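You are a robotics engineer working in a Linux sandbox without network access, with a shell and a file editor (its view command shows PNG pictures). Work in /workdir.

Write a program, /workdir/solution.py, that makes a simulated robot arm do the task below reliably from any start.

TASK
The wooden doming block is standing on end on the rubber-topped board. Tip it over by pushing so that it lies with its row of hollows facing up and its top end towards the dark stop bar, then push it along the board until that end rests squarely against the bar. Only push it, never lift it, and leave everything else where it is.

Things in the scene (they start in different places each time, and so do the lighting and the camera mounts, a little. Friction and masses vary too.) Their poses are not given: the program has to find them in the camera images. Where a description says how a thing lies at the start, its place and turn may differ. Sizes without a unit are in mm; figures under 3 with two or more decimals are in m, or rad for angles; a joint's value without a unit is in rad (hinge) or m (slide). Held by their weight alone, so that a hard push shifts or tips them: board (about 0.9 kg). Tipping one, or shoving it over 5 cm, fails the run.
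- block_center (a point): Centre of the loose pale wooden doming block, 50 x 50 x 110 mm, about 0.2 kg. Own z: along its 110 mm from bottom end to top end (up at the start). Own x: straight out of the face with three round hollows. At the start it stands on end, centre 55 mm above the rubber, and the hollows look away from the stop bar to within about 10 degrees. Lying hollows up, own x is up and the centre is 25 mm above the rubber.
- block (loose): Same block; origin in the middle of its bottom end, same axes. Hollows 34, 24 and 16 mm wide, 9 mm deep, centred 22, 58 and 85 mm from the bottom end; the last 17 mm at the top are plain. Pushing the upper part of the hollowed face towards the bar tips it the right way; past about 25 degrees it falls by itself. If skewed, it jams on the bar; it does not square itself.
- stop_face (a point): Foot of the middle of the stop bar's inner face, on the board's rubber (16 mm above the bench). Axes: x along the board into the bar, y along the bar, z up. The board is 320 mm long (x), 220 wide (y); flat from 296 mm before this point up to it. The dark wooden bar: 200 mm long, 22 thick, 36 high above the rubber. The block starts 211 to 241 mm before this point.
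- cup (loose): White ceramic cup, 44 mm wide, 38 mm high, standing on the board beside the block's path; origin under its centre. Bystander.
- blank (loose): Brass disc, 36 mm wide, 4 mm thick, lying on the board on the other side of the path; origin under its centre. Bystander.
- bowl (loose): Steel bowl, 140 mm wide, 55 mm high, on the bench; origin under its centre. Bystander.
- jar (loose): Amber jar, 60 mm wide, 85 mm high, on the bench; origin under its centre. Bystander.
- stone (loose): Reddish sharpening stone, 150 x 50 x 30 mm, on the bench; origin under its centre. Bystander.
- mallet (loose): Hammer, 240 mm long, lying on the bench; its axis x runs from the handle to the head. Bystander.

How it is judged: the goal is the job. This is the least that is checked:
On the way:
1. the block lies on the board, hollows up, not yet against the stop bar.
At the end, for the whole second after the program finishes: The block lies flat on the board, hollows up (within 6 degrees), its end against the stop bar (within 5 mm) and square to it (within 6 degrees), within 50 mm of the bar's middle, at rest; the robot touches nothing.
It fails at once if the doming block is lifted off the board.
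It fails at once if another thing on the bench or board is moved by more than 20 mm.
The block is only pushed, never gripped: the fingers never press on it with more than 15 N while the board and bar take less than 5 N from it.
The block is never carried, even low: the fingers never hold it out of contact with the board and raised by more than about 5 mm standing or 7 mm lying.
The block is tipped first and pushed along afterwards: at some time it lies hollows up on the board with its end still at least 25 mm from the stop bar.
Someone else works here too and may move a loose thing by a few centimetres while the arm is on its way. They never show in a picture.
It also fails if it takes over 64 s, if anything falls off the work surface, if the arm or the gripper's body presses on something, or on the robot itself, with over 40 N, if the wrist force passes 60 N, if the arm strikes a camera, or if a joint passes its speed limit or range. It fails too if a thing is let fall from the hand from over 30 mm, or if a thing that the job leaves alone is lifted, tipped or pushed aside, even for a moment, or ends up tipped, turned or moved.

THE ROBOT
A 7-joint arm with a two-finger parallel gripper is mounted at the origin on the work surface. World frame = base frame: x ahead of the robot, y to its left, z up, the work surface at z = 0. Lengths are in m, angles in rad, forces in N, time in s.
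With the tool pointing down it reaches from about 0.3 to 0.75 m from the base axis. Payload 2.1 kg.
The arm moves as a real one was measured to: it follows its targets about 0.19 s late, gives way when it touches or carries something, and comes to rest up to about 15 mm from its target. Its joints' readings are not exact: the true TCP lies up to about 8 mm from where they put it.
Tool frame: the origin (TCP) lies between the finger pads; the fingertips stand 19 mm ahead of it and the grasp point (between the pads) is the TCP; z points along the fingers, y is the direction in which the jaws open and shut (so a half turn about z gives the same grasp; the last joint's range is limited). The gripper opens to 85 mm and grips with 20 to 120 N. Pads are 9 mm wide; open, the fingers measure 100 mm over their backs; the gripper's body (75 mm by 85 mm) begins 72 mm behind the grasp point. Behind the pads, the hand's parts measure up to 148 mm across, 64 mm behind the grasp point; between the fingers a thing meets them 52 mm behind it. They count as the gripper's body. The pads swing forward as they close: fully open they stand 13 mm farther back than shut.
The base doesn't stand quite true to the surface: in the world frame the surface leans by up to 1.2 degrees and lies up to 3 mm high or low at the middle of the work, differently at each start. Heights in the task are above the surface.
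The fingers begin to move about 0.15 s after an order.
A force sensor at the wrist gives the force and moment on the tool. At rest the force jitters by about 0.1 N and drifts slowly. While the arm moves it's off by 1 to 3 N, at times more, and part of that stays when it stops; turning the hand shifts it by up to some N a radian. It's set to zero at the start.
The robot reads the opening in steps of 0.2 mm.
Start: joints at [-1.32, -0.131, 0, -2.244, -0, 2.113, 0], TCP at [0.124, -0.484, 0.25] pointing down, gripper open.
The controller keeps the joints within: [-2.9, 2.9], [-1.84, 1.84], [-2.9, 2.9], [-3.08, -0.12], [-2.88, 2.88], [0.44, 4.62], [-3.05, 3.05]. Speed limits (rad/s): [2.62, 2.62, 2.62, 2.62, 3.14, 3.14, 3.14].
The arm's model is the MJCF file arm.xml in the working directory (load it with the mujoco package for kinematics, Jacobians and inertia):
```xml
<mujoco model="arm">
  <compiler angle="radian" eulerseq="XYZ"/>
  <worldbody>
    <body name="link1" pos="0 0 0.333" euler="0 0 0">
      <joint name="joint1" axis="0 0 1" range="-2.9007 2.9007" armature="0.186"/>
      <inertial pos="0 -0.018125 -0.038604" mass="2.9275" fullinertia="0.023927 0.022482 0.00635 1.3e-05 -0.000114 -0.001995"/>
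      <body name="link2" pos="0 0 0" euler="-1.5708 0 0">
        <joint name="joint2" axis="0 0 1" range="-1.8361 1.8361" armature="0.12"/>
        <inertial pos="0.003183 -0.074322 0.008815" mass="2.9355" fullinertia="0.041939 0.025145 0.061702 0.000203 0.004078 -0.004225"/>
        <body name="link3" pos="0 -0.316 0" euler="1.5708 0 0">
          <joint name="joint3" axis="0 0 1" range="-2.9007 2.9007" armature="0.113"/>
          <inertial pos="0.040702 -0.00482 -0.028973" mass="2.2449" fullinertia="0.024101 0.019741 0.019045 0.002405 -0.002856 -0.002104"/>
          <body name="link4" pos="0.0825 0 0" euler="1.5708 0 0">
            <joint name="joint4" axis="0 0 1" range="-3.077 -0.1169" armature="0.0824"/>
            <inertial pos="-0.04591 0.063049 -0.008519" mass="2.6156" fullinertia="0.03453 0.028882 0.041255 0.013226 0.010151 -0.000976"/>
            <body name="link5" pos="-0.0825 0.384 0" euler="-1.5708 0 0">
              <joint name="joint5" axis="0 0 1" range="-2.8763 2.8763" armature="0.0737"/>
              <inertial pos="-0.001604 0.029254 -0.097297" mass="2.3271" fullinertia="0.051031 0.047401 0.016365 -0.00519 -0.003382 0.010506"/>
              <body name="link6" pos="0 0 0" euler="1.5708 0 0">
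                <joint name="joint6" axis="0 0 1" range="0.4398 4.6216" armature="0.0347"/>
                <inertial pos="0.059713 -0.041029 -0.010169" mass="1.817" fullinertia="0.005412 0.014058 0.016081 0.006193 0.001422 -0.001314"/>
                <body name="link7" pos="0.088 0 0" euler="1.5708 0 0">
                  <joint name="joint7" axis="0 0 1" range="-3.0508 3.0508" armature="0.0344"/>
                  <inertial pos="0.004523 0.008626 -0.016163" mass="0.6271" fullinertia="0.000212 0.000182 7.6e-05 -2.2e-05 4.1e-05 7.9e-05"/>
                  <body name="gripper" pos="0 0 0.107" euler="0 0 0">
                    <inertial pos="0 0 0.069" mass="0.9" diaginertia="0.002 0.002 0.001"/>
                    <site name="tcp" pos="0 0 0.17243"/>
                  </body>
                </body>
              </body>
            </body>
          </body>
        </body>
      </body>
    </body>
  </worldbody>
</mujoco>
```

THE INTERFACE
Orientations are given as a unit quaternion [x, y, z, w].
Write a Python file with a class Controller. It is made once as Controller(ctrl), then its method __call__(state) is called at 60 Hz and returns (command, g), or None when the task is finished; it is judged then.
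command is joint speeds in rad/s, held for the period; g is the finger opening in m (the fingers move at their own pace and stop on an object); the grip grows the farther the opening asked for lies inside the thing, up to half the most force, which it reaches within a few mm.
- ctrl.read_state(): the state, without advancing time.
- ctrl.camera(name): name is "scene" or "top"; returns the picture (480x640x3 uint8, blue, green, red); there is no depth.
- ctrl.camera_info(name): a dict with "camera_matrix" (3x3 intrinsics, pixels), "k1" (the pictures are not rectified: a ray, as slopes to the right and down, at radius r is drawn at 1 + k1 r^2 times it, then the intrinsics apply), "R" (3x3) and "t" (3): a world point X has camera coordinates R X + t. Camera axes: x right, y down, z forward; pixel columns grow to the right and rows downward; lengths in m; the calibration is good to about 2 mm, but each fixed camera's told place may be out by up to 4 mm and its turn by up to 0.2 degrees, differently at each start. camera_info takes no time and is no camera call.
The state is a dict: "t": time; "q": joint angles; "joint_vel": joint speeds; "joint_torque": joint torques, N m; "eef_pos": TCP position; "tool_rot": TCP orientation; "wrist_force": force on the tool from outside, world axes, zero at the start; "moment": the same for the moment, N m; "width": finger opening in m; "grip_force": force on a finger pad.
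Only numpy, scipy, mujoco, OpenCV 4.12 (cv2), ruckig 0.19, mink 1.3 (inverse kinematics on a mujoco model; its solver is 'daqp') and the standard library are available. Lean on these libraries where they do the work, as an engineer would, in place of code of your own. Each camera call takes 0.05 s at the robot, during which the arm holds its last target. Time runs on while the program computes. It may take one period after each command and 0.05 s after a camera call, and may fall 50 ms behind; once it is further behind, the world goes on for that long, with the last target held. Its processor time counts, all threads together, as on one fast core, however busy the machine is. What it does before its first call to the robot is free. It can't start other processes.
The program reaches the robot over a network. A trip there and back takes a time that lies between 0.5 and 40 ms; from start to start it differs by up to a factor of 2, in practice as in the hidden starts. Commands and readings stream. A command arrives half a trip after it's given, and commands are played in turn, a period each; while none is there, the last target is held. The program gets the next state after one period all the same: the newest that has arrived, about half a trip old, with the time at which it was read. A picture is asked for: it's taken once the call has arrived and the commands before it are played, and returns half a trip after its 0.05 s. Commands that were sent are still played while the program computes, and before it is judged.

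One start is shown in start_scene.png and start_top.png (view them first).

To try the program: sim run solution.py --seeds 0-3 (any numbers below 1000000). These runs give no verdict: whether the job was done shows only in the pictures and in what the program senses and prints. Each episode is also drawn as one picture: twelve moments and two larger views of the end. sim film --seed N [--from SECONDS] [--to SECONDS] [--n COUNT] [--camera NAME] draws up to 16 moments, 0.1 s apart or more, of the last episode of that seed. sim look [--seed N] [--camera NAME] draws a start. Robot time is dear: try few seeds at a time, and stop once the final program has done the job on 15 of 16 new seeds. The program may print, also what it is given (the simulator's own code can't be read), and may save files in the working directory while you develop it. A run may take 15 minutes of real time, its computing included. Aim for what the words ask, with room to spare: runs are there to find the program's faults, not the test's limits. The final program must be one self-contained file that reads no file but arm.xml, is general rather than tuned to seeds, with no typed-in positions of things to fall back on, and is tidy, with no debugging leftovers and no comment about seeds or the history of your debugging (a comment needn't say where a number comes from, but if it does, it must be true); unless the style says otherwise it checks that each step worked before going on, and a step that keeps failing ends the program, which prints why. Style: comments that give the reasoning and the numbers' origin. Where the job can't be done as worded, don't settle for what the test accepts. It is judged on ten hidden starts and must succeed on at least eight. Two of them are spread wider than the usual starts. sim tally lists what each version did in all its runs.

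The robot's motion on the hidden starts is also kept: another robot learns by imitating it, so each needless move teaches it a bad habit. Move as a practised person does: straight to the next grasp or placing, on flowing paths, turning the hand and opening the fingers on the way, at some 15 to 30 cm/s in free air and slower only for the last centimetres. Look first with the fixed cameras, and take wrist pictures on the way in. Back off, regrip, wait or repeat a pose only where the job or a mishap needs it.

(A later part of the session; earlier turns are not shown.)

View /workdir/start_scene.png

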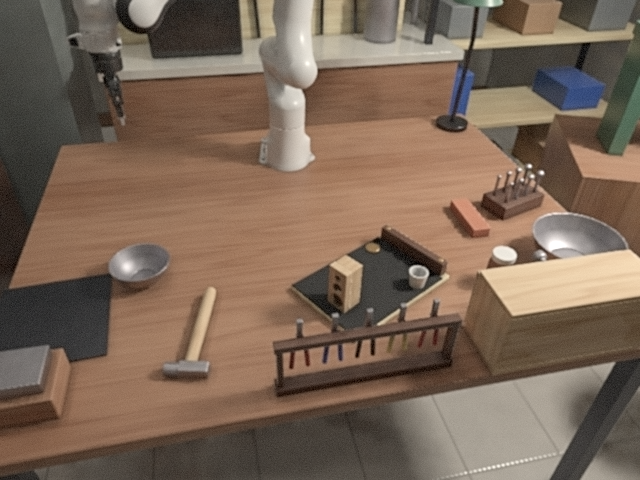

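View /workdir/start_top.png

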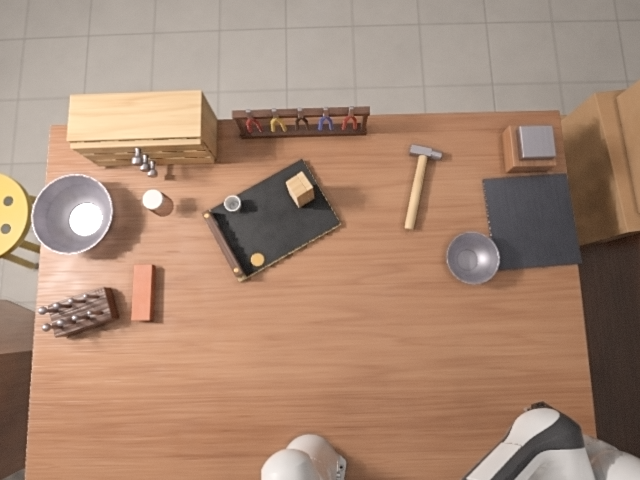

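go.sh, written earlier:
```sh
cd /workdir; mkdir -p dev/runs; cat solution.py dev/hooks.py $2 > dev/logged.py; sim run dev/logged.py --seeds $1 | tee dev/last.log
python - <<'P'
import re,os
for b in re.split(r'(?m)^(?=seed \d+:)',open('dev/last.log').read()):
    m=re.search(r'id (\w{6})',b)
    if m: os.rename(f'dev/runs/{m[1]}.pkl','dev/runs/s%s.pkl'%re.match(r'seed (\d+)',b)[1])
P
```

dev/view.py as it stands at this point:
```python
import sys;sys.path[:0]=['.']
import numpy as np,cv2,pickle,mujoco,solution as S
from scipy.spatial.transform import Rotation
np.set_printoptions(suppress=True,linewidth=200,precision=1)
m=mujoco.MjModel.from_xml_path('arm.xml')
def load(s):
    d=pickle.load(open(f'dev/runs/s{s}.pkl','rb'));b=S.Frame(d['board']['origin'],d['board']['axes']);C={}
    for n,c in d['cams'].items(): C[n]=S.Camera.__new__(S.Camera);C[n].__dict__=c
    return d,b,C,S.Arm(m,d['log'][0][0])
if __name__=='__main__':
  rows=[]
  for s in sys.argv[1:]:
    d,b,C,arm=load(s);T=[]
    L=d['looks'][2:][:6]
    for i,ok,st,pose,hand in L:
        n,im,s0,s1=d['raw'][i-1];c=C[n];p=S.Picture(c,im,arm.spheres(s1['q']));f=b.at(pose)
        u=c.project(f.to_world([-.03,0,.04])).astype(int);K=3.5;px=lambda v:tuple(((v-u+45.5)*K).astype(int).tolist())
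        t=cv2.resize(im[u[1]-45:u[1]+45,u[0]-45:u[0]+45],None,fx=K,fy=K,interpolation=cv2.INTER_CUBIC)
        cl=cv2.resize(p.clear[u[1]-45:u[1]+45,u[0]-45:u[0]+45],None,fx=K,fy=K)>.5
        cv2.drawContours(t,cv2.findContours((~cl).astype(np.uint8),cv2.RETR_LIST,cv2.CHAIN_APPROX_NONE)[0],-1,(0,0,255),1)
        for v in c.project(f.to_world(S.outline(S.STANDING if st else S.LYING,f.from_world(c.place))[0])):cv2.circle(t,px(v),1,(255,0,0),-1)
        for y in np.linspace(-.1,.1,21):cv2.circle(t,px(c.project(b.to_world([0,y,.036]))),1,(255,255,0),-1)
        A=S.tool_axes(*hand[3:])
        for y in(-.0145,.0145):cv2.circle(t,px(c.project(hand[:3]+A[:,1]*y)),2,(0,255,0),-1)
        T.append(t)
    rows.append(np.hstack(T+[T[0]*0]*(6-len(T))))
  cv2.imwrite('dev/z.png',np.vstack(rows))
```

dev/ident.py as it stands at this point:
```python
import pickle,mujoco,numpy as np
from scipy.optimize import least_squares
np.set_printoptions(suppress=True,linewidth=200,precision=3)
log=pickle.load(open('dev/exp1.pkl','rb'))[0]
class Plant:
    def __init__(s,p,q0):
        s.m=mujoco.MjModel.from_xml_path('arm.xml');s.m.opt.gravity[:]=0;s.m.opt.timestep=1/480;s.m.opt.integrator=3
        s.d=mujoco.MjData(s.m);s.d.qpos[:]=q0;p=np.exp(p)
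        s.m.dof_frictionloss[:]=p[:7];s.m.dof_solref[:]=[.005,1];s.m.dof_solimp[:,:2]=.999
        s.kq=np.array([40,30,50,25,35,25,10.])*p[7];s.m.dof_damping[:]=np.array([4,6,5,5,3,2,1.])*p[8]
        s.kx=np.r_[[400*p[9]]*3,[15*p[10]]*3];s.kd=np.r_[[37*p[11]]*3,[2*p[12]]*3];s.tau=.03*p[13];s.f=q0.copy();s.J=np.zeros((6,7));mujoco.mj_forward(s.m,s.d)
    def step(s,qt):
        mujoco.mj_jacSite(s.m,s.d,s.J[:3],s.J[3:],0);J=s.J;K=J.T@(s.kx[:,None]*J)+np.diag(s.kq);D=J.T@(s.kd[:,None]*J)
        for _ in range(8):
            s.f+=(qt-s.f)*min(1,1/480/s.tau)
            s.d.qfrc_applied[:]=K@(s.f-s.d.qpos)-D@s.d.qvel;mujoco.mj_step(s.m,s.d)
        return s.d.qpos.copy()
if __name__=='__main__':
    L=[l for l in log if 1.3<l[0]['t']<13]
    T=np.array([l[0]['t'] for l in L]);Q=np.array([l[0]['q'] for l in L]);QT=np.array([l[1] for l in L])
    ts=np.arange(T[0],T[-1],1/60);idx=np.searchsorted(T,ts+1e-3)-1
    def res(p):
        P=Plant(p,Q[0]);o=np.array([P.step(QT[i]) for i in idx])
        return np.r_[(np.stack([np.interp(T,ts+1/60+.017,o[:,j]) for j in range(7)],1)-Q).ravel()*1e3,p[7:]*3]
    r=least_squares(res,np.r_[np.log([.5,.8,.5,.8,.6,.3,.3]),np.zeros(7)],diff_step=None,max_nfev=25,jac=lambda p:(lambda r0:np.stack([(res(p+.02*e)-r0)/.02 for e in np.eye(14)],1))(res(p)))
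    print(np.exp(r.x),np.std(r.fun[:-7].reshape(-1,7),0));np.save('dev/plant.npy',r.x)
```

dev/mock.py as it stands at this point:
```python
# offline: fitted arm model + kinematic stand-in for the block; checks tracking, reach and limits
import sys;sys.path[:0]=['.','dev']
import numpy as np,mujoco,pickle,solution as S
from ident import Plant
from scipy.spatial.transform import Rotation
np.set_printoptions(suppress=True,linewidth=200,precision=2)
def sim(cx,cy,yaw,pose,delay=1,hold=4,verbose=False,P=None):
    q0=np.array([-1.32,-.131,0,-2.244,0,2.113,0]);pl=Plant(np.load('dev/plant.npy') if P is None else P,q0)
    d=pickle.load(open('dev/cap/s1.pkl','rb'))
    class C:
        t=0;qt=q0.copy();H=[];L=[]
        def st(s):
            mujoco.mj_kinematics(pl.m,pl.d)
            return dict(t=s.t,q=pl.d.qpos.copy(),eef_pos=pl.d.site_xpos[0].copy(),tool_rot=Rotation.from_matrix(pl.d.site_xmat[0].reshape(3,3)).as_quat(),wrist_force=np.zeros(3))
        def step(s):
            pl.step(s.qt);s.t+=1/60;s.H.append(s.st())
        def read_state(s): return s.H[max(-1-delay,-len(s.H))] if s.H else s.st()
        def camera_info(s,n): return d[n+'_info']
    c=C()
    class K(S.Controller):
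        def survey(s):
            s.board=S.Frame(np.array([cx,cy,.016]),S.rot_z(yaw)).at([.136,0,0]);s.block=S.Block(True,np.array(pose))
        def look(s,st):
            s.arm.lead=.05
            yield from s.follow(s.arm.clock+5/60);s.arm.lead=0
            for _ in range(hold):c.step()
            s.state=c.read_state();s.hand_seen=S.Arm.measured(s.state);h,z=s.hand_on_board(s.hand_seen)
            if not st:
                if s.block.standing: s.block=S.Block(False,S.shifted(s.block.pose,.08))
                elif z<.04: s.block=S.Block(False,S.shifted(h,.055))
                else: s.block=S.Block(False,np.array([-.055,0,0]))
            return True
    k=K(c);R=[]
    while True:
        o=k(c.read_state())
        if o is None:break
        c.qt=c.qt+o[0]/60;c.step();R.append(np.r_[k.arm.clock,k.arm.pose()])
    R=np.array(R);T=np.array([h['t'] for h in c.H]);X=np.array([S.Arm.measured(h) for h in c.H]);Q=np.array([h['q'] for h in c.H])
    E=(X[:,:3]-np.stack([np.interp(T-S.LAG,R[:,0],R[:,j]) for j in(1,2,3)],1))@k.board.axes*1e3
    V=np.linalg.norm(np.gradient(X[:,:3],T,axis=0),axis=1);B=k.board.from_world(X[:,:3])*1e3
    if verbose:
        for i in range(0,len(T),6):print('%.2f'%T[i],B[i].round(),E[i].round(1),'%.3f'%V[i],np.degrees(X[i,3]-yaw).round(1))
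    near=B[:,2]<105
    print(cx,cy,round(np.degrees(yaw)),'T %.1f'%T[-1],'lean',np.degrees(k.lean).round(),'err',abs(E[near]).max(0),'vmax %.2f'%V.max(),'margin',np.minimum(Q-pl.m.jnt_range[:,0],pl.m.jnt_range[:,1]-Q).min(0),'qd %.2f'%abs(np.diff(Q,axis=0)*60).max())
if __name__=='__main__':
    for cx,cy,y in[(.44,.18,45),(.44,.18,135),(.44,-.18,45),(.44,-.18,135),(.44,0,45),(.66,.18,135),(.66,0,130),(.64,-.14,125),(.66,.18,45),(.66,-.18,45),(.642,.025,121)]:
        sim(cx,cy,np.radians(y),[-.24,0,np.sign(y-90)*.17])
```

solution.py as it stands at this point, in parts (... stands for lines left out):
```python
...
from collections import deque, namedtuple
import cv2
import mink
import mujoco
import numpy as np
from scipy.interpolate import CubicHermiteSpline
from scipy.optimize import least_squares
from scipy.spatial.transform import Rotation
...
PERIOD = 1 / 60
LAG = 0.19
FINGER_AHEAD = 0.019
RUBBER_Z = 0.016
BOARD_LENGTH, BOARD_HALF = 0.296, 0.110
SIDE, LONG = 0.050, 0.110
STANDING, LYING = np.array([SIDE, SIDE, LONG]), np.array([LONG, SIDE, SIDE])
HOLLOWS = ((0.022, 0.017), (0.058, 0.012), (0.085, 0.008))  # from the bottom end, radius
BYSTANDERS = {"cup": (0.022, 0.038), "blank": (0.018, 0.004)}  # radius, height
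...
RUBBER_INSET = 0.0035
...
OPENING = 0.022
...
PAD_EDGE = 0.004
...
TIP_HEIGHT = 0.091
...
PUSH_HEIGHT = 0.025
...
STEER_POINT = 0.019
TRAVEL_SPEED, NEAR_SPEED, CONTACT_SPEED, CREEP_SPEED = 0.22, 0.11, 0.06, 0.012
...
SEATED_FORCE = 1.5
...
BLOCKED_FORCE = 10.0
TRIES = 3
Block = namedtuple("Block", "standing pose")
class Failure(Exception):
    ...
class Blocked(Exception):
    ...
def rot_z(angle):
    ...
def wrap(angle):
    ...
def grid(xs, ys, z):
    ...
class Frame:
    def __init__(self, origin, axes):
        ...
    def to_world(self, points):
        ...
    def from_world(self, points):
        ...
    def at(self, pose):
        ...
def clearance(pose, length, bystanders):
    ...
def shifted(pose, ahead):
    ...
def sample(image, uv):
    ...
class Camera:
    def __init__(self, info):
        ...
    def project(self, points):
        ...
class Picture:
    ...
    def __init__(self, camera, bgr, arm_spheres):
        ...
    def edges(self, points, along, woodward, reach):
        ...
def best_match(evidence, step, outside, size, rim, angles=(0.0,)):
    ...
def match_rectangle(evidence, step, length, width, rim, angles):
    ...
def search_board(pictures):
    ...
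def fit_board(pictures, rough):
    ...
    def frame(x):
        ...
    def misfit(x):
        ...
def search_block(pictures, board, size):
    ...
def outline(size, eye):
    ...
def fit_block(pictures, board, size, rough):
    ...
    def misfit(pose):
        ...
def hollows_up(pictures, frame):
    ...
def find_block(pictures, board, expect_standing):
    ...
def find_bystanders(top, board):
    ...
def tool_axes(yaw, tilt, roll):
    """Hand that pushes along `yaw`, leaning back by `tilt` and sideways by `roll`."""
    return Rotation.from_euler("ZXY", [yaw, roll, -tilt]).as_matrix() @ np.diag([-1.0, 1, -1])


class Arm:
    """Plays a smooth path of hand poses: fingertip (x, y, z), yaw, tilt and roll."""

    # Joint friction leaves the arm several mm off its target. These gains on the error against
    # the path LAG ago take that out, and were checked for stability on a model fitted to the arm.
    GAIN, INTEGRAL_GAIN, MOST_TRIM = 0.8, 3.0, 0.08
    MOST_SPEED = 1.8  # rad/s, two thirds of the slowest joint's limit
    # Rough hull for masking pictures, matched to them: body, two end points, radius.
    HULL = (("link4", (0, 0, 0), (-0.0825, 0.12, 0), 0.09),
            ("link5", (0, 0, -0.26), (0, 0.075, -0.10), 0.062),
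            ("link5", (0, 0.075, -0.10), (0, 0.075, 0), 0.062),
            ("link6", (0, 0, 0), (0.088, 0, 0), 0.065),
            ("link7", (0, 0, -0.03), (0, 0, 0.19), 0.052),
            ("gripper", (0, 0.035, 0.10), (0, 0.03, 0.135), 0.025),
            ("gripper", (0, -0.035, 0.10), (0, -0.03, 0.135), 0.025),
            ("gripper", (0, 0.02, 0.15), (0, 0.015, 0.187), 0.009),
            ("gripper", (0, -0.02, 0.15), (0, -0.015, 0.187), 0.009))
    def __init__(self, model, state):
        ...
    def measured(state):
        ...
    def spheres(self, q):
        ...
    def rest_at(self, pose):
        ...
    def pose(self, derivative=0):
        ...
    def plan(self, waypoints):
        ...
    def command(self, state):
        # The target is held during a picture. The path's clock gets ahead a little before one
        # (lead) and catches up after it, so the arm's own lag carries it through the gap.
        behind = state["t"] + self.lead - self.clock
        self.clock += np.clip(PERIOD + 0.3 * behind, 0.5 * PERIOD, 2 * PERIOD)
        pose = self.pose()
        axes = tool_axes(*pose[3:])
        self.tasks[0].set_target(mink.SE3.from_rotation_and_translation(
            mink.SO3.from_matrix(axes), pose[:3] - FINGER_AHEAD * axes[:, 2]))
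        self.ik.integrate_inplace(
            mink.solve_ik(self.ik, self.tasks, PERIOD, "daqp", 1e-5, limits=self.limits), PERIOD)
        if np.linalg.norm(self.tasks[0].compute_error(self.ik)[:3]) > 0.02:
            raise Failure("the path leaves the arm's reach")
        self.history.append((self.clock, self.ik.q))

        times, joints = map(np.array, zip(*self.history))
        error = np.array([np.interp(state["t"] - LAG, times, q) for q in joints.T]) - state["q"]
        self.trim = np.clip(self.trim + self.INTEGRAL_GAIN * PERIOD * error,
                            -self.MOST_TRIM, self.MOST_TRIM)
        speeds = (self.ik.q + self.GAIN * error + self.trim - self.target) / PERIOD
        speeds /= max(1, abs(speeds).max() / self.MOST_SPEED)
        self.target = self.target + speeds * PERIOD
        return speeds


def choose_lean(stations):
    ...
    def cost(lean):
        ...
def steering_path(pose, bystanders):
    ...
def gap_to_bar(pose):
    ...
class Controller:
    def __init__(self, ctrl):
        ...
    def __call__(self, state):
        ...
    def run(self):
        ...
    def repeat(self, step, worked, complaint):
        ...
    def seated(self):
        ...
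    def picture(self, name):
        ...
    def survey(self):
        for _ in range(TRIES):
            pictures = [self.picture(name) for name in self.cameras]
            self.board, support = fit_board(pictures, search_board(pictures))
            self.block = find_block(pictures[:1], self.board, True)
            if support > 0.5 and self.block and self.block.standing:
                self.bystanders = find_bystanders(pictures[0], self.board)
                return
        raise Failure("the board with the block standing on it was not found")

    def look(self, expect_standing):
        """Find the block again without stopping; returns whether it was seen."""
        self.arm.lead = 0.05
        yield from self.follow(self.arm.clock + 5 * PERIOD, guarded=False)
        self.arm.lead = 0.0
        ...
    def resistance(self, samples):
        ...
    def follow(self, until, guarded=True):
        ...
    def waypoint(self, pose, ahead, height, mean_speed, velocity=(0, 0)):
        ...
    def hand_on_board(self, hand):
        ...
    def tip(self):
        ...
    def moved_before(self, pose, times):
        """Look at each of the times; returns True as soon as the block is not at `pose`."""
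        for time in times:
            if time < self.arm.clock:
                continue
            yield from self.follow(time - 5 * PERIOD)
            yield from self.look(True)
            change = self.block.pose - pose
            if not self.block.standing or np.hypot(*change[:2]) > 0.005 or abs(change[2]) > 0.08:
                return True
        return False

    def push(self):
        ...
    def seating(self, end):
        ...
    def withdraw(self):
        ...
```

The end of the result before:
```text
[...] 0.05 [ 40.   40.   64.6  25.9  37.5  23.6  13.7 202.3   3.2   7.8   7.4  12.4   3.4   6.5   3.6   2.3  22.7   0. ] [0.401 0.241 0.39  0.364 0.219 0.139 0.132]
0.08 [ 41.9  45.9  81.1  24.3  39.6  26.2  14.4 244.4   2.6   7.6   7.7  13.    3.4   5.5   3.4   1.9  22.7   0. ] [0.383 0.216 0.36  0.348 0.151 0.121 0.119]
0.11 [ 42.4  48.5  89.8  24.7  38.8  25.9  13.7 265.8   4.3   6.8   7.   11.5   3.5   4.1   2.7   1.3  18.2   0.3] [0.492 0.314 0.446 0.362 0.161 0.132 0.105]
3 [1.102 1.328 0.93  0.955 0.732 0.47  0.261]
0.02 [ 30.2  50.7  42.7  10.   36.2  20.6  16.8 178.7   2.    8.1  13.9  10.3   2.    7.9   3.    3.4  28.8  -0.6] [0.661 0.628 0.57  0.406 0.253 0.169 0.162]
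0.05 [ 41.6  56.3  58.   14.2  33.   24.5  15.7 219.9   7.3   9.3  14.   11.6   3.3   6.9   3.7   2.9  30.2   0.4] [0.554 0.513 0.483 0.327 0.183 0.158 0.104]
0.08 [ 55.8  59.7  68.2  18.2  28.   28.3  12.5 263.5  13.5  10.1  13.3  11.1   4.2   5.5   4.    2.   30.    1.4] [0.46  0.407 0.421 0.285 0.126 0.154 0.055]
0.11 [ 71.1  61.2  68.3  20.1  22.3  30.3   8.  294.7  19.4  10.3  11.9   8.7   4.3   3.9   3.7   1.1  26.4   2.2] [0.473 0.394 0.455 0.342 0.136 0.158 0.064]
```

```bash
cd /workdir; cat > dev/ident.py <<'E'
import pickle,mujoco,numpy as np
from scipy.optimize import least_squares
from multiprocessing import Pool
np.set_printoptions(suppress=True,linewidth=200,precision=3)
P0=np.r_[[.6,.8,.6,.8,.6,.4,.25],[45,42,65,26,36,26,13],[7,8,9,5,5,3,2],260,9,26,1.,.05]
class Plant:
    def __init__(s,p,q0):
        s.m=mujoco.MjModel.from_xml_path('arm.xml');s.m.opt.gravity[:]=0;s.m.opt.timestep=1/480;s.m.opt.integrator=3
        s.d=mujoco.MjData(s.m);s.d.qpos[:]=q0;p=np.exp(p)*P0
        s.m.dof_frictionloss[:]=p[:7];s.m.dof_solref[:]=[.005,1];s.m.dof_solimp[:,:2]=.999
        s.kq=p[7:14];s.m.dof_damping[:]=p[14:21]
        s.kx=np.repeat(p[21:23],3);s.kd=np.repeat(p[23:25],3);s.dl=p[25]*60;s.H=[q0.copy()]*20;s.J=np.zeros((6,7));mujoco.mj_forward(s.m,s.d)
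    def step(s,qt):
        mujoco.mj_jacSite(s.m,s.d,s.J[:3],s.J[3:],0);J=s.J;K=J.T@(s.kx[:,None]*J)+np.diag(s.kq);D=J.T@(s.kd[:,None]*J)
        s.H.append(qt);i=int(s.dl);f=s.H[-1-i]+(s.dl-i)*(s.H[-2-i]-s.H[-1-i])
        for _ in range(4):
            s.d.qfrc_applied[:]=K@(f-s.d.qpos)-D@s.d.qvel;mujoco.mj_step(s.m,s.d,2)
        return s.d.qpos.copy()
def res(p):
    out=[]
    for T,Q,QT in D:
        ts=np.arange(T[0],T[-1],1/60);idx=np.searchsorted(T,ts+5e-3)-1
        P=Plant(p,Q[0]);o=np.array([P.step(QT[i]) for i in idx])
        out.append((np.stack([np.interp(T,ts+1/60+.017,o[:,j]) for j in range(7)],1)-Q).ravel()*1e3)
    return np.r_[np.concatenate(out),p*20]
if __name__=='__main__':
    D=[]
    for s,t1 in((0,6),(1,7),(2,6),(3,6.5)):
        L=[l for l in pickle.load(open(f'dev/runs/s{s}.pkl','rb'))['log'][1:] if l[0]['t']<t1]
        D.append((np.array([l[0]['t'] for l in L]),np.array([l[0]['q'] for l in L]),np.array([l[3] for l in L])))
    L=[l for l in pickle.load(open('dev/exp1.pkl','rb'))[0] if 1.3<l[0]['t']<13]
    D.append((np.array([l[0]['t'] for l in L]),np.array([l[0]['q'] for l in L]),np.array([l[1] for l in L])))
    import multiprocessing as mp;pool=mp.get_context('fork').Pool(4)
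    def jac(p):
        R=pool.map(res,[p]+[p+.03*e for e in np.eye(26)]);return np.stack([(r-R[0])/.03 for r in R[1:]],1)
    r=least_squares(res,np.zeros(26),max_nfev=20,jac=jac)
    print(np.exp(r.x)*P0,np.std(r.fun[:-26].reshape(-1,7),0));np.save('dev/plant.npy',r.x)
E
OMP_NUM_THREADS=1 python dev/ident.py
```

```text
[  0.747   1.275   0.776   0.921   2.512   0.551   1.145  40.287  58.755  58.549  18.868  92.95   38.133  39.953   5.073   9.343   4.964   6.66    7.533   2.991   4.207 483.359  32.578  41.527
   5.239   0.085] [1.495 2.385 1.722 2.398 1.36  4.322 2.217]
```

```bash
cd /workdir; python - <<'E'
s=open('solution.py').read()
a=s.index("    # Joint friction leaves");b=s.index("    MOST_SPEED")
s=s[:a]+'''    # Fitted to logged moves: the arm acts like springs at the joints (N m/rad) and at the tool
    # (N/m, N m/rad), with dry friction in the joints (N m) that leaves it several mm short.
    JOINT_SPRING = np.array([40.0, 59, 59, 19, 93, 38, 40])
    TOOL_SPRING = np.repeat([480.0, 33], 3)
    FRICTION = np.array([0.75, 1.3, 0.8, 0.9, 2.5, 0.55, 1.1])
    # Tuned on that model: the share of the friction to pull for in advance, and the gains on
    # the error against the path LAG ago.
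    FRICTION_SHARE, GAIN, INTEGRAL_GAIN, MOST_TRIM = 0.7, 0.5, 2.0, 0.08
    EPS = 0.02
'''+s[b:]
s=s.replace('''        self.ik.integrate_inplace(
            mink.solve_ik(self.ik, self.tasks, PERIOD, "daqp", 1e-5, limits=self.limits), PERIOD)
''','''        velocity = mink.solve_ik(self.ik, self.tasks, PERIOD, "daqp", 1e-5, limits=self.limits)
        self.ik.integrate_inplace(velocity, PERIOD)
''')
s=s.replace('''        speeds = (self.ik.q + self.GAIN * error + self.trim - self.target) / PERIOD
''','''        jacobian = self.ik.get_frame_jacobian("tcp", "site")
        stiffness = np.diag(self.JOINT_SPRING) + jacobian.T * self.TOOL_SPRING @ jacobian
        pull = np.linalg.solve(stiffness, self.FRICTION * np.tanh(velocity / self.EPS))
        wanted = self.ik.q + self.FRICTION_SHARE * pull + self.GAIN * error + self.trim
        speeds = (wanted - self.target) / PERIOD
''')
open('solution.py','w').write(s)
s=open('dev/mock.py').read()
s=s.replace("    print(cx,cy,round","    if quiet: return np.r_[np.sqrt((E[near]**2).mean(0)),abs(E[near]).max(0),np.sqrt((E[(B[:,2]<28)&(B[:,0]>-200)&(np.gradient(B[:,0])>0)]**2).mean(0))]\n    print(cx,cy,round").replace("P=None)","P=None,quiet=False)")
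open('dev/mock.py','w').write(s)
E
cat > dev/tune.py <<'E'
from mock import *
import multiprocessing as mp,io,contextlib
def ev(a):
    S.Arm.FRICTION_SHARE,S.Arm.GAIN,S.Arm.INTEGRAL_GAIN,S.Arm.EPS=a;R=[]
    with contextlib.redirect_stdout(io.StringIO()):
        for (cx,cy,y,th),dl,fr in zip([(.59,-.07,57,.1),(.57,-.08,96,-.15),(.55,.13,110,.1),(.5,.1,65,-.15)],(1,2,0,1),(0,.2,-.25,0)):
            P=np.load('dev/plant.npy');P[:7]+=fr
            R.append(sim(cx,cy,np.radians(y),[-.225,0,th],delay=dl,P=P,quiet=True))
    return a,np.mean(R,0)
A=[(0,.8,3,.02),(0,.4,2,.02)]+[(f,g,i,e) for f in(.6,.9) for g,i in((0,1),(.2,1.5),(.5,1),(.5,2.5),(.9,1.5)) for e in(.01,.03)]
for a,r in mp.get_context('fork').Pool(4).map(ev,A):print(a,r)
E
OMP_NUM_THREADS=1 python dev/tune.py
```

```text
(0, 0.8, 3, 0.02) [2.25 1.89 1.44 8.42 7.1  5.21 0.86 0.89 0.85]
(0, 0.4, 2, 0.02) [2.7  2.54 1.73 9.27 8.08 6.09 0.91 1.28 1.09]
(0.6, 0, 1, 0.01) [2.6  2.68 1.68 7.33 7.18 5.5  1.14 1.2  0.97]
(0.6, 0, 1, 0.03) [2.83 2.74 1.83 7.86 7.41 5.88 1.31 1.2  1.18]
(0.6, 0.2, 1.5, 0.01) [2.19 2.22 1.37 7.19 6.75 4.8  0.92 0.96 0.76]
(0.6, 0.2, 1.5, 0.03) [2.38 2.26 1.5  7.64 6.87 5.38 1.07 0.94 0.85]
(0.6, 0.5, 1, 0.01) [1.91 1.81 1.19 6.29 5.52 4.39 0.97 0.92 0.64]
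(0.6, 0.5, 1, 0.03) [2.08 1.84 1.3  6.59 5.59 4.71 1.16 0.93 0.71]
(0.6, 0.5, 2.5, 0.01) [1.79 1.72 1.2  6.85 6.18 4.46 0.82 0.84 0.78]
(0.6, 0.5, 2.5, 0.03) [1.9  1.75 1.3  7.17 6.17 4.68 0.86 0.84 0.79]
(0.6, 0.9, 1.5, 0.01) [1.68 1.47 1.16 6.05 5.17 4.15 0.83 0.85 0.76]
(0.6, 0.9, 1.5, 0.03) [1.8  1.49 1.19 6.24 5.18 4.26 0.92 0.82 0.69]
(0.9, 0, 1, 0.01) [2.06 2.12 1.44 5.86 5.92 4.7  1.15 1.   1.01]
(0.9, 0, 1, 0.03) [2.41 2.21 1.61 6.66 6.31 5.22 1.51 1.03 1.11]
(0.9, 0.2, 1.5, 0.01) [1.75 1.8  1.2  5.68 5.75 4.21 1.02 0.89 0.76]
(0.9, 0.2, 1.5, 0.03) [2.03 1.85 1.33 6.61 5.97 4.55 1.18 0.79 0.79]
(0.9, 0.5, 1, 0.01) [1.54 1.45 1.03 4.91 4.7  3.66 0.96 0.81 0.68]
(0.9, 0.5, 1, 0.03) [1.81 1.5  1.14 5.61 4.85 3.99 1.26 0.83 0.72]
(0.9, 0.5, 2.5, 0.01) [1.46 1.43 1.05 5.54 5.33 3.56 0.87 0.74 0.75]
(0.9, 0.5, 2.5, 0.03) [1.63 1.47 1.17 6.19 5.47 4.15 0.91 0.73 0.69]
(0.9, 0.9, 1.5, 0.01) [1.4  1.21 1.02 4.89 4.5  3.62 0.83 0.73 0.72]
(0.9, 0.9, 1.5, 0.03) [1.59 1.25 1.08 5.39 4.57 3.87 0.98 0.74 0.66]
```

```bash
cd /workdir; python - <<'E'
s=open('solution.py').read()
s=s.replace("= 0.7, 0.5, 2.0, 0.08\n    EPS = 0.02\n","= 0.8, 0.6, 1.5, 0.08\n").replace("velocity / self.EPS","velocity / 0.01")
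s=s.replace('''                self.bystanders = find_bystanders(pictures[0], self.board)
                return
''','''                self.bystanders = find_bystanders(pictures[0], self.board)
                # The scene camera stands in when the arm hides the block, so make it agree
                # with the top camera about the block itself.
                pose, _ = fit_block(pictures[1:], self.board, STANDING, self.block.pose)
                scene = pictures[1].camera
                scene.shift = (scene.shift + scene.project(self.board.at(pose).origin)
                               - scene.project(self.board.at(self.block.pose).origin))
                return
''')
s=s.replace("np.hypot(*change[:2]) > 0.005 or abs(change[2]) > 0.08","np.hypot(*change[:2]) > 0.009 or abs(change[2]) > 0.12")
open('solution.py','w').write(s)
E
cat > dev/extra.py <<'E'

_Logged = Controller
class Controller(_Logged):
    def look(s, st):
        ok = yield from super().look(st)
        if s._raw[-1][0] == 'top' and (not st or len(s._looks) == 4): s.ctrl.camera('scene'); s.state = s.ctrl.read_state()
        return ok
E
bash dev/go.sh 4-9 dev/extra.py; bash dev/go.sh 1 dev/extra.py
cat > dev/bar.py <<'E'
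from view import *
for s in sys.argv[1:]:
    d,b,C,arm=load(s);n,im,s0,s1=d['raw'][0];p=S.Picture(C[n],im,arm.spheres(s1['q']))
    xs=np.arange(-.012,.012,.00025);g=np.median(S.sample(p.grey,C[n].project(b.to_world(S.grid(xs,np.linspace(-.07,.07,50),.036)))),1)
    sl=g[16:]-g[:-16];out=[]
    for i,ok,st,pose,hand in d['looks'][1:]:
        if i<len(d['raw']) and d['raw'][i][0]=='scene':
            n,im,s0,s1=d['raw'][i];r=S.find_block([S.Picture(C[n],im,arm.spheres(s1['q']))],b,st)
            out.append(None if r is None else (r.pose-pose)*[1e3,1e3,57.3])
    print(s,'bar edge %.1f (%.2f)'%(xs[8:-8][sl.argmax()]*1e3,sl.max()),'nose %.1f'%(-S.gap_to_bar(d['looks'][-1][3])*1e3),'z %.1f'%(b.origin[2]*1e3),out)
E
python dev/bar.py 0 1 2 3 4 5 6 7 8 9
```

```text
seed 4: ran (11.02 s, 0.12 s of it while the program computed)
  peaks (forces smoothed over 0.04 s; joint_speed as a share of its limit): {'wrist_N': 4.68, 'joint_speed': 0.24}
  printed:
    0.12 S  [-222.4   -1.8   -5.2] hand [-737.   218.3   43.2] 199 {'cup': [-60.0, -80.0], 'blank': [-126.0, 84.0]}
    1.87 S  [-222.4   -1.8   -5.3] hand [-475.    82.    12.1] 141 {'cup': [-60.0, -80.0], 'blank': [-126.0, 84.0]}
    2.57 S  [-222.4   -1.8   -5.1] hand [-319.    10.4   -3.8] 104 {'cup': [-60.0, -80.0], 'blank': [-126.0, 84.0]}
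    2.98 S  [-222.4   -1.8   -5.3] hand [-275.8    2.4   -5.4] 94 {'cup': [-60.0, -80.0], 'blank': [-126.0, 84.0]}
    5.02 L  [-144.3  -10.9   -5.8] hand [-209.    -4.8   -5.7] 90 {'cup': [-60.0, -80.0], 'blank': [-126.0, 84.0]}
    7.34 L  [-91.9 -19.4  -3.1] hand [-144.1  -16.3   -1.3] 26 {'cup': [-60.0, -80.0], 'blank': [-126.0, 84.0]}
    9.67 L  [-51.6 -20.6  -1. ] hand [-159.9  -25.5    1.9] 77 {'cup': [-58.0, -80.0], 'blank': [-126.0, 84.0]}
    Done: gap -3.4 mm, skew -1.0 degrees, -21 mm from the bar's middle.
    id eb24f0
seed 5: ran (12.02 s, 0.12 s of it while the program computed)
  peaks (forces smoothed over 0.04 s; joint_speed as a share of its limit): {'wrist_N': 4.49, 'joint_speed': 0.21}
  printed:
    0.12 S  [-239.    -3.    -7.6] hand [-835.   260.5   29.3] 223 {'cup': [-132.0, -74.0], 'blank': [-126.0, 86.0]}
    2.30 S  [-239.1   -3.    -7.7] hand [-482.5   75.6    2.2] 142 {'cup': [-132.0, -74.0], 'blank': [-126.0, 86.0]}
    3.00 S  [-239.1   -3.    -7.4] hand [-334.9   13.2   -6.8] 105 {'cup': [-132.0, -74.0], 'blank': [-126.0, 86.0]}
    3.41 S  [-239.1   -3.    -7.8] hand [-293.     4.6   -7.7] 93 {'cup': [-132.0, -76.0], 'blank': [-126.0, 86.0]}
    5.46 L  [-158.4  -16.1   -8. ] hand [-225.2   -6.8   -8.1] 90 {'cup': [-132.0, -78.0], 'blank': [-126.0, 86.0]}
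    7.58 L  [-114.4  -26.2   -4.4] hand [-169.2  -22.5   -2.2] 25 {'cup': [-128.0, -78.0], 'blank': [-126.0, 86.0]}
    10.67 L  [-54.3 -24.4  -0.2] hand [-164.7  -32.2    2.2] 75 {'cup': [-128.0, -78.0], 'blank': [-124.0, 84.0]}
    Done: gap -0.7 mm, skew -0.2 degrees, -24 mm from the bar's middle.
    id 31662a
seed 6: ran (11.31 s, 0.12 s of it while the program computed)
  peaks (forces smoothed over 0.04 s; joint_speed as a share of its limit): {'wrist_N': 2.62, 'joint_speed': 0.18}
  printed:
    0.12 S  [-210.5    4.9   -3. ] hand [-774.3  376.5   22.7] 205 {'cup': [-76.0, -84.0], 'blank': [-184.0, 86.0]}
    2.42 S  [-210.4    4.9   -3. ] hand [-441.3   97.7    3.5] 137 {'cup': [-76.0, -84.0], 'blank': [-184.0, 86.0]}
    3.12 S  [-210.3    4.8   -3. ] hand [-306.8   15.4   -2.5] 103 {'cup': [-76.0, -84.0], 'blank': [-184.0, 86.0]}
    3.54 S  [-210.3    4.9   -2.9] hand [-263.9    5.7   -3.1] 93 {'cup': [-76.0, -84.0], 'blank': [-184.0, 86.0]}
    5.58 L  [-130.8   -0.3   -3. ] hand [-196.6    3.4   -3.3] 92 {'cup': [-76.0, -84.0], 'blank': [-184.0, 86.0]}
    7.62 L  [-87.7  -5.8  -1.8] hand [-143.9   -1.7   -0.7] 25 {'cup': [-76.0, -84.0], 'blank': [-184.0, 86.0]}
    9.95 L  [-46.8  -6.5  -0.4] hand [-163.7  -11.1    1. ] 77 {'cup': [-76.0, -84.0], 'blank': [-184.0, 86.0]}
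    Done: gap -8.2 mm, skew -0.4 degrees, -6 mm from the bar's middle.
    id 65ca80
seed 7: ran (11.44 s, 0.12 s of it while the program computed)
  peaks (forces smoothed over 0.04 s; joint_speed as a share of its limit): {'wrist_N': 4.09, 'joint_speed': 0.19}
  printed:
    0.12 S  [-231.8   12.1    4.9] hand [-749.6  197.    33.1] 225 {'cup': [-66.0, -80.0], 'blank': [-150.0, 80.0]}
    1.88 S  [-231.8   12.1    4.9] hand [-486.4   66.7   15.1] 150 {'cup': [-66.0, -80.0], 'blank': [-150.0, 80.0]}
    2.58 S  [-231.8   12.1    4.9] hand [-328.     8.3    5.7] 105 {'cup': [-66.0, -80.0], 'blank': [-150.0, 80.0]}
    2.99 S  [-231.8   12.1    5. ] hand [-284.2    7.     4.8] 92 {'cup': [-66.0, -80.0], 'blank': [-150.0, 80.0]}
    5.03 L  [-151.8   18.2    5.4] hand [-217.7   14.5    4.6] 93 {'cup': [-64.0, -82.0], 'blank': [-150.0, 80.0]}
    7.49 L  [-87.5  19.8  -0.4] hand [-143.2   20.5    1. ] 25 {'cup': [-64.0, -82.0], 'blank': [-150.0, 80.0]}
    10.07 L  [-48.9  23.1  -0.5] hand [-161.5   13.9    1.4] 75 {'cup': [-64.0, -82.0], 'blank': [-150.0, 80.0]}
    Done: gap -6.1 mm, skew -0.5 degrees, 23 mm from the bar's middle.
    id e6483b
seed 8: ran (12.21 s, 0.21 s of it while the program computed)
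  peaks (forces smoothed over 0.04 s; joint_speed as a share of its limit): {'wrist_N': 2.72, 'joint_speed': 0.2}
  printed:
    0.12 S  [-214.4   -3.6   -3.1] hand [-574.   616.2   -5.3] 208 {'cup': [-128.0, -78.0], 'blank': [-160.0, 76.0]}
    2.73 S  [-214.5   -3.6   -2.9] hand [-391.1  121.1   -3.6] 132 {'cup': [-128.0, -80.0], 'blank': [-160.0, 78.0]}
    3.42 S  [-214.5   -3.8   -2.9] hand [-304.5    7.6   -2.9] 102 {'cup': [-126.0, -80.0], 'blank': [-160.0, 78.0]}
    3.84 S  [-214.5   -3.8   -3. ] hand [-268.3   -5.    -3. ] 90 {'cup': [-126.0, -80.0], 'blank': [-160.0, 78.0]}
    5.87 L  [-134.2   -7.1   -2.6] hand [-200.    -2.7   -3.5] 93 {'cup': [-128.0, -80.0], 'blank': [-160.0, 78.0]}
    7.97 L  [-88.5  -8.   -2.5] hand [-144.5   -8.6   -0.6] 24 {'cup': [-124.0, -80.0], 'blank': [-160.0, 78.0]}
    10.44 L UNSEEN [-88.5  -8.   -2.5] hand [-165.2  -16.     1.5] 77 {'cup': [-126.0, -80.0], 'blank': [-160.0, 78.0]}
    10.62 L UNSEEN [-88.5  -8.   -2.5] hand [-165.   -15.6    1.5] 77 {'cup': [-128.0, -80.0], 'blank': [-160.0, 78.0]}
    10.85 L  [-53.7  -7.9   0.7] hand [-164.9  -15.4    1.6] 77 {'cup': [-128.0, -80.0], 'blank': [-160.0, 78.0]}
    Done: gap -1.3 mm, skew 0.7 degrees, -8 mm from the bar's middle.
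    id 402682
seed 9: ran (11.35 s, 0.11 s of it while the program computed)
  peaks (forces smoothed over 0.04 s; joint_speed as a share of its limit): {'wrist_N': 3.35, 'joint_speed': 0.4}
  printed:
    0.12 S  [-218.9   11.5    6.5] hand [-336.7  504.7   -4.6] 210 {'cup': [-132.0, -80.0], 'blank': [-184.0, 82.0]}
    1.94 S  [-218.8   11.2    6.5] hand [-340.3  158.1    2.8] 143 {'cup': [-132.0, -80.0], 'blank': [-184.0, 84.0]}
    2.64 S  [-218.8   11.3    6.6] hand [-308.7    8.     6.2] 99 {'cup': [-134.0, -82.0], 'blank': [-184.0, 84.0]}
    3.06 S  [-218.8   11.3    6.6] hand [-2.808e+02  2.000e-01  6.300e+00] 88 {'cup': [-132.0, -82.0], 'blank': [-184.0, 84.0]}
    5.10 L  [-141.5   20.8    7.3] hand [-201.5   14.9    6.1] 94 {'cup': [-132.0, -80.0], 'blank': [-184.0, 84.0]}
    6.96 L  [-103.8   27.2    0.8] hand [-165.    23.     2.5] 23 {'cup': [-134.0, -82.0], 'blank': [-184.0, 84.0]}
    9.97 L  [-54.8  28.3  -0.3] hand [-168.3   20.3    1.3] 75 {'cup': [-134.0, -82.0], 'blank': [-184.0, 84.0]}
    Done: gap -0.2 mm, skew -0.3 degrees, 28 mm from the bar's middle.
    id b9c8d2
seed 4 drawn, picture: /workdir/pics/film_37_4.png
seed 5 drawn, picture: /workdir/pics/film_37_5.png
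seed 6 drawn, picture: /workdir/pics/film_37_6.png
seed 7 drawn, picture: /workdir/pics/film_37_7.png
seed 8 drawn, picture: /workdir/pics/film_37_8.png
seed 9 drawn, picture: /workdir/pics/film_37_9.png
6 run
seed 1: ran (11.83 s, 0.11 s of it while the program computed)
  peaks (forces smoothed over 0.04 s; joint_speed as a share of its limit): {'wrist_N': 3.06, 'joint_speed': 0.33}
  printed:
    0.13 S  [-232.8   -2.3   -1.5] hand [-307.2  708.6  -16.5] 205 {'cup': [-88.0, -82.0], 'blank': [-142.0, 82.0]}
    2.88 S  [-232.7   -2.4   -1.7] hand [-354.7  127.3   -4.6] 130 {'cup': [-88.0, -82.0], 'blank': [-140.0, 82.0]}
    3.58 S  [-232.9   -2.4   -1.1] hand [-321.9    5.5   -1.7] 99 {'cup': [-88.0, -82.0], 'blank': [-140.0, 82.0]}
    4.06 S  [-232.4   -2.5   -1.9] hand [-286.6   -5.8   -1.6] 86 {'cup': [-88.0, -82.0], 'blank': [-140.0, 82.0]}
    6.09 L  [-151.7   -4.1   -2.3] hand [-220.3    0.3   -1.9] 90 {'cup': [-86.0, -80.0], 'blank': [-114.0, -28.0]}
    8.57 L  [-73.8  -4.8  -1.8] hand [-138.9   -5.9   -0.2] 24 {'cup': [-86.0, -80.0], 'blank': [-114.0, -28.0]}
    10.46 L  [-55.2  -7.2   0.3] hand [-174.8  -10.1    1.4] 75 {'cup': [-86.0, -82.0], 'blank': [-114.0, -28.0]}
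    Done: gap 0.2 mm, skew 0.3 degrees, -7 mm from the bar's middle.
    id 457f4e
seed 1 drawn, picture: /workdir/pics/film_38_1.png
1 run
0 bar edge -1.5 (0.28) nose 2.8 z 27.0 []
1 bar edge -2.5 (0.32) nose -0.2 z 16.5 [array([ 0.1,  2.9, -1.4])]
2 bar edge 0.5 (0.27) nose 3.4 z 19.0 []
3 bar edge -3.0 (0.33) nose -0.9 z 19.8 []
4 bar edge -1.5 (0.32) nose 3.4 z 22.6 [None, array([-0.1,  1.7, -0.1]), array([4.4, 1.5, 0.8]), array([-3.9,  2.3,  0.3])]
5 bar edge 0.3 (0.36) nose 0.7 z 18.0 [array([-0. ,  0.1, -4. ]), None, array([ 5.6,  4.4, -1.3]), array([0.4, 3.8, 0.7])]
6 bar edge 1.0 (0.25) nose 8.2 z 17.0 [None, array([ 0.8,  1.5, -0.8]), array([ 3.7,  3.8, -0.3]), array([-6.6,  4.3, -0.4])]
7 bar edge 0.8 (0.37) nose 6.1 z 16.9 [None, None, None, None]
8 bar edge 0.8 (0.30) nose 1.3 z 16.9 [array([0.1, 0.6, 2.4]), array([-0.4,  0.8, -0.1]), None]
9 bar edge 1.3 (0.33) nose 0.2 z 14.9 [array([0.4, 1.1, 3. ]), array([ 0.3,  0.4, -0.4]), None, None]
```

```bash
cd /workdir; cat > dev/view2.py <<'E'
from view import *
rows=[]
for s in sys.argv[1:]:
    d,b,C,arm=load(s);T=[]
    for i,(n,im,s0,s1) in enumerate(d['raw']):
        lk=[l for l in d['looks'] if l[0]>=i][0] if n=='scene' and d['raw'][i-1][0]=='top' else [l for l in d['looks'] if l[0]>i][0]
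        if lk[2] or len(T)==6: continue
        c=C[n];p=S.Picture(c,im,arm.spheres(s1['q']));r=S.search_block([p],b,S.LYING);pose,sup=S.fit_block([p],b,S.LYING,r);f=b.at(pose)
        u=c.project(b.at(lk[3]).to_world([0,0,.03])).astype(int);K=4;px=lambda v:tuple(((v-u+40.5)*K).astype(int).tolist())
        t=cv2.resize(im[u[1]-40:u[1]+40,u[0]-40:u[0]+40],None,fx=K,fy=K,interpolation=cv2.INTER_CUBIC)
        cl=cv2.resize(p.clear[u[1]-40:u[1]+40,u[0]-40:u[0]+40],None,fx=K,fy=K)>.5
        cv2.drawContours(t,cv2.findContours((~cl).astype(np.uint8),cv2.RETR_LIST,cv2.CHAIN_APPROX_NONE)[0],-1,(0,0,255),1)
        P,A,I=S.outline(S.LYING,f.from_world(c.place));e=p.edges(f.to_world(P),A@f.axes.T,I@f.axes.T,2)
        for v in c.project(f.to_world(P)):cv2.circle(t,px(v),1,(255,0,0),-1)
        for v in e[0][e[2]]:cv2.circle(t,px(v),1,(0,255,0),-1)
        cv2.putText(t,'%s %.2f %d'%(s,sup,S.hollows_up([p],f)),(3,15),0,.5,(255,255,255));T.append(t)
    rows.append(np.hstack(T+[T[0]*0]*(6-len(T))))
cv2.imwrite('dev/z.png',np.vstack(rows))
E
python dev/view2.py 1 4 5 6 7 8
```

View /workdir/dev/z.png

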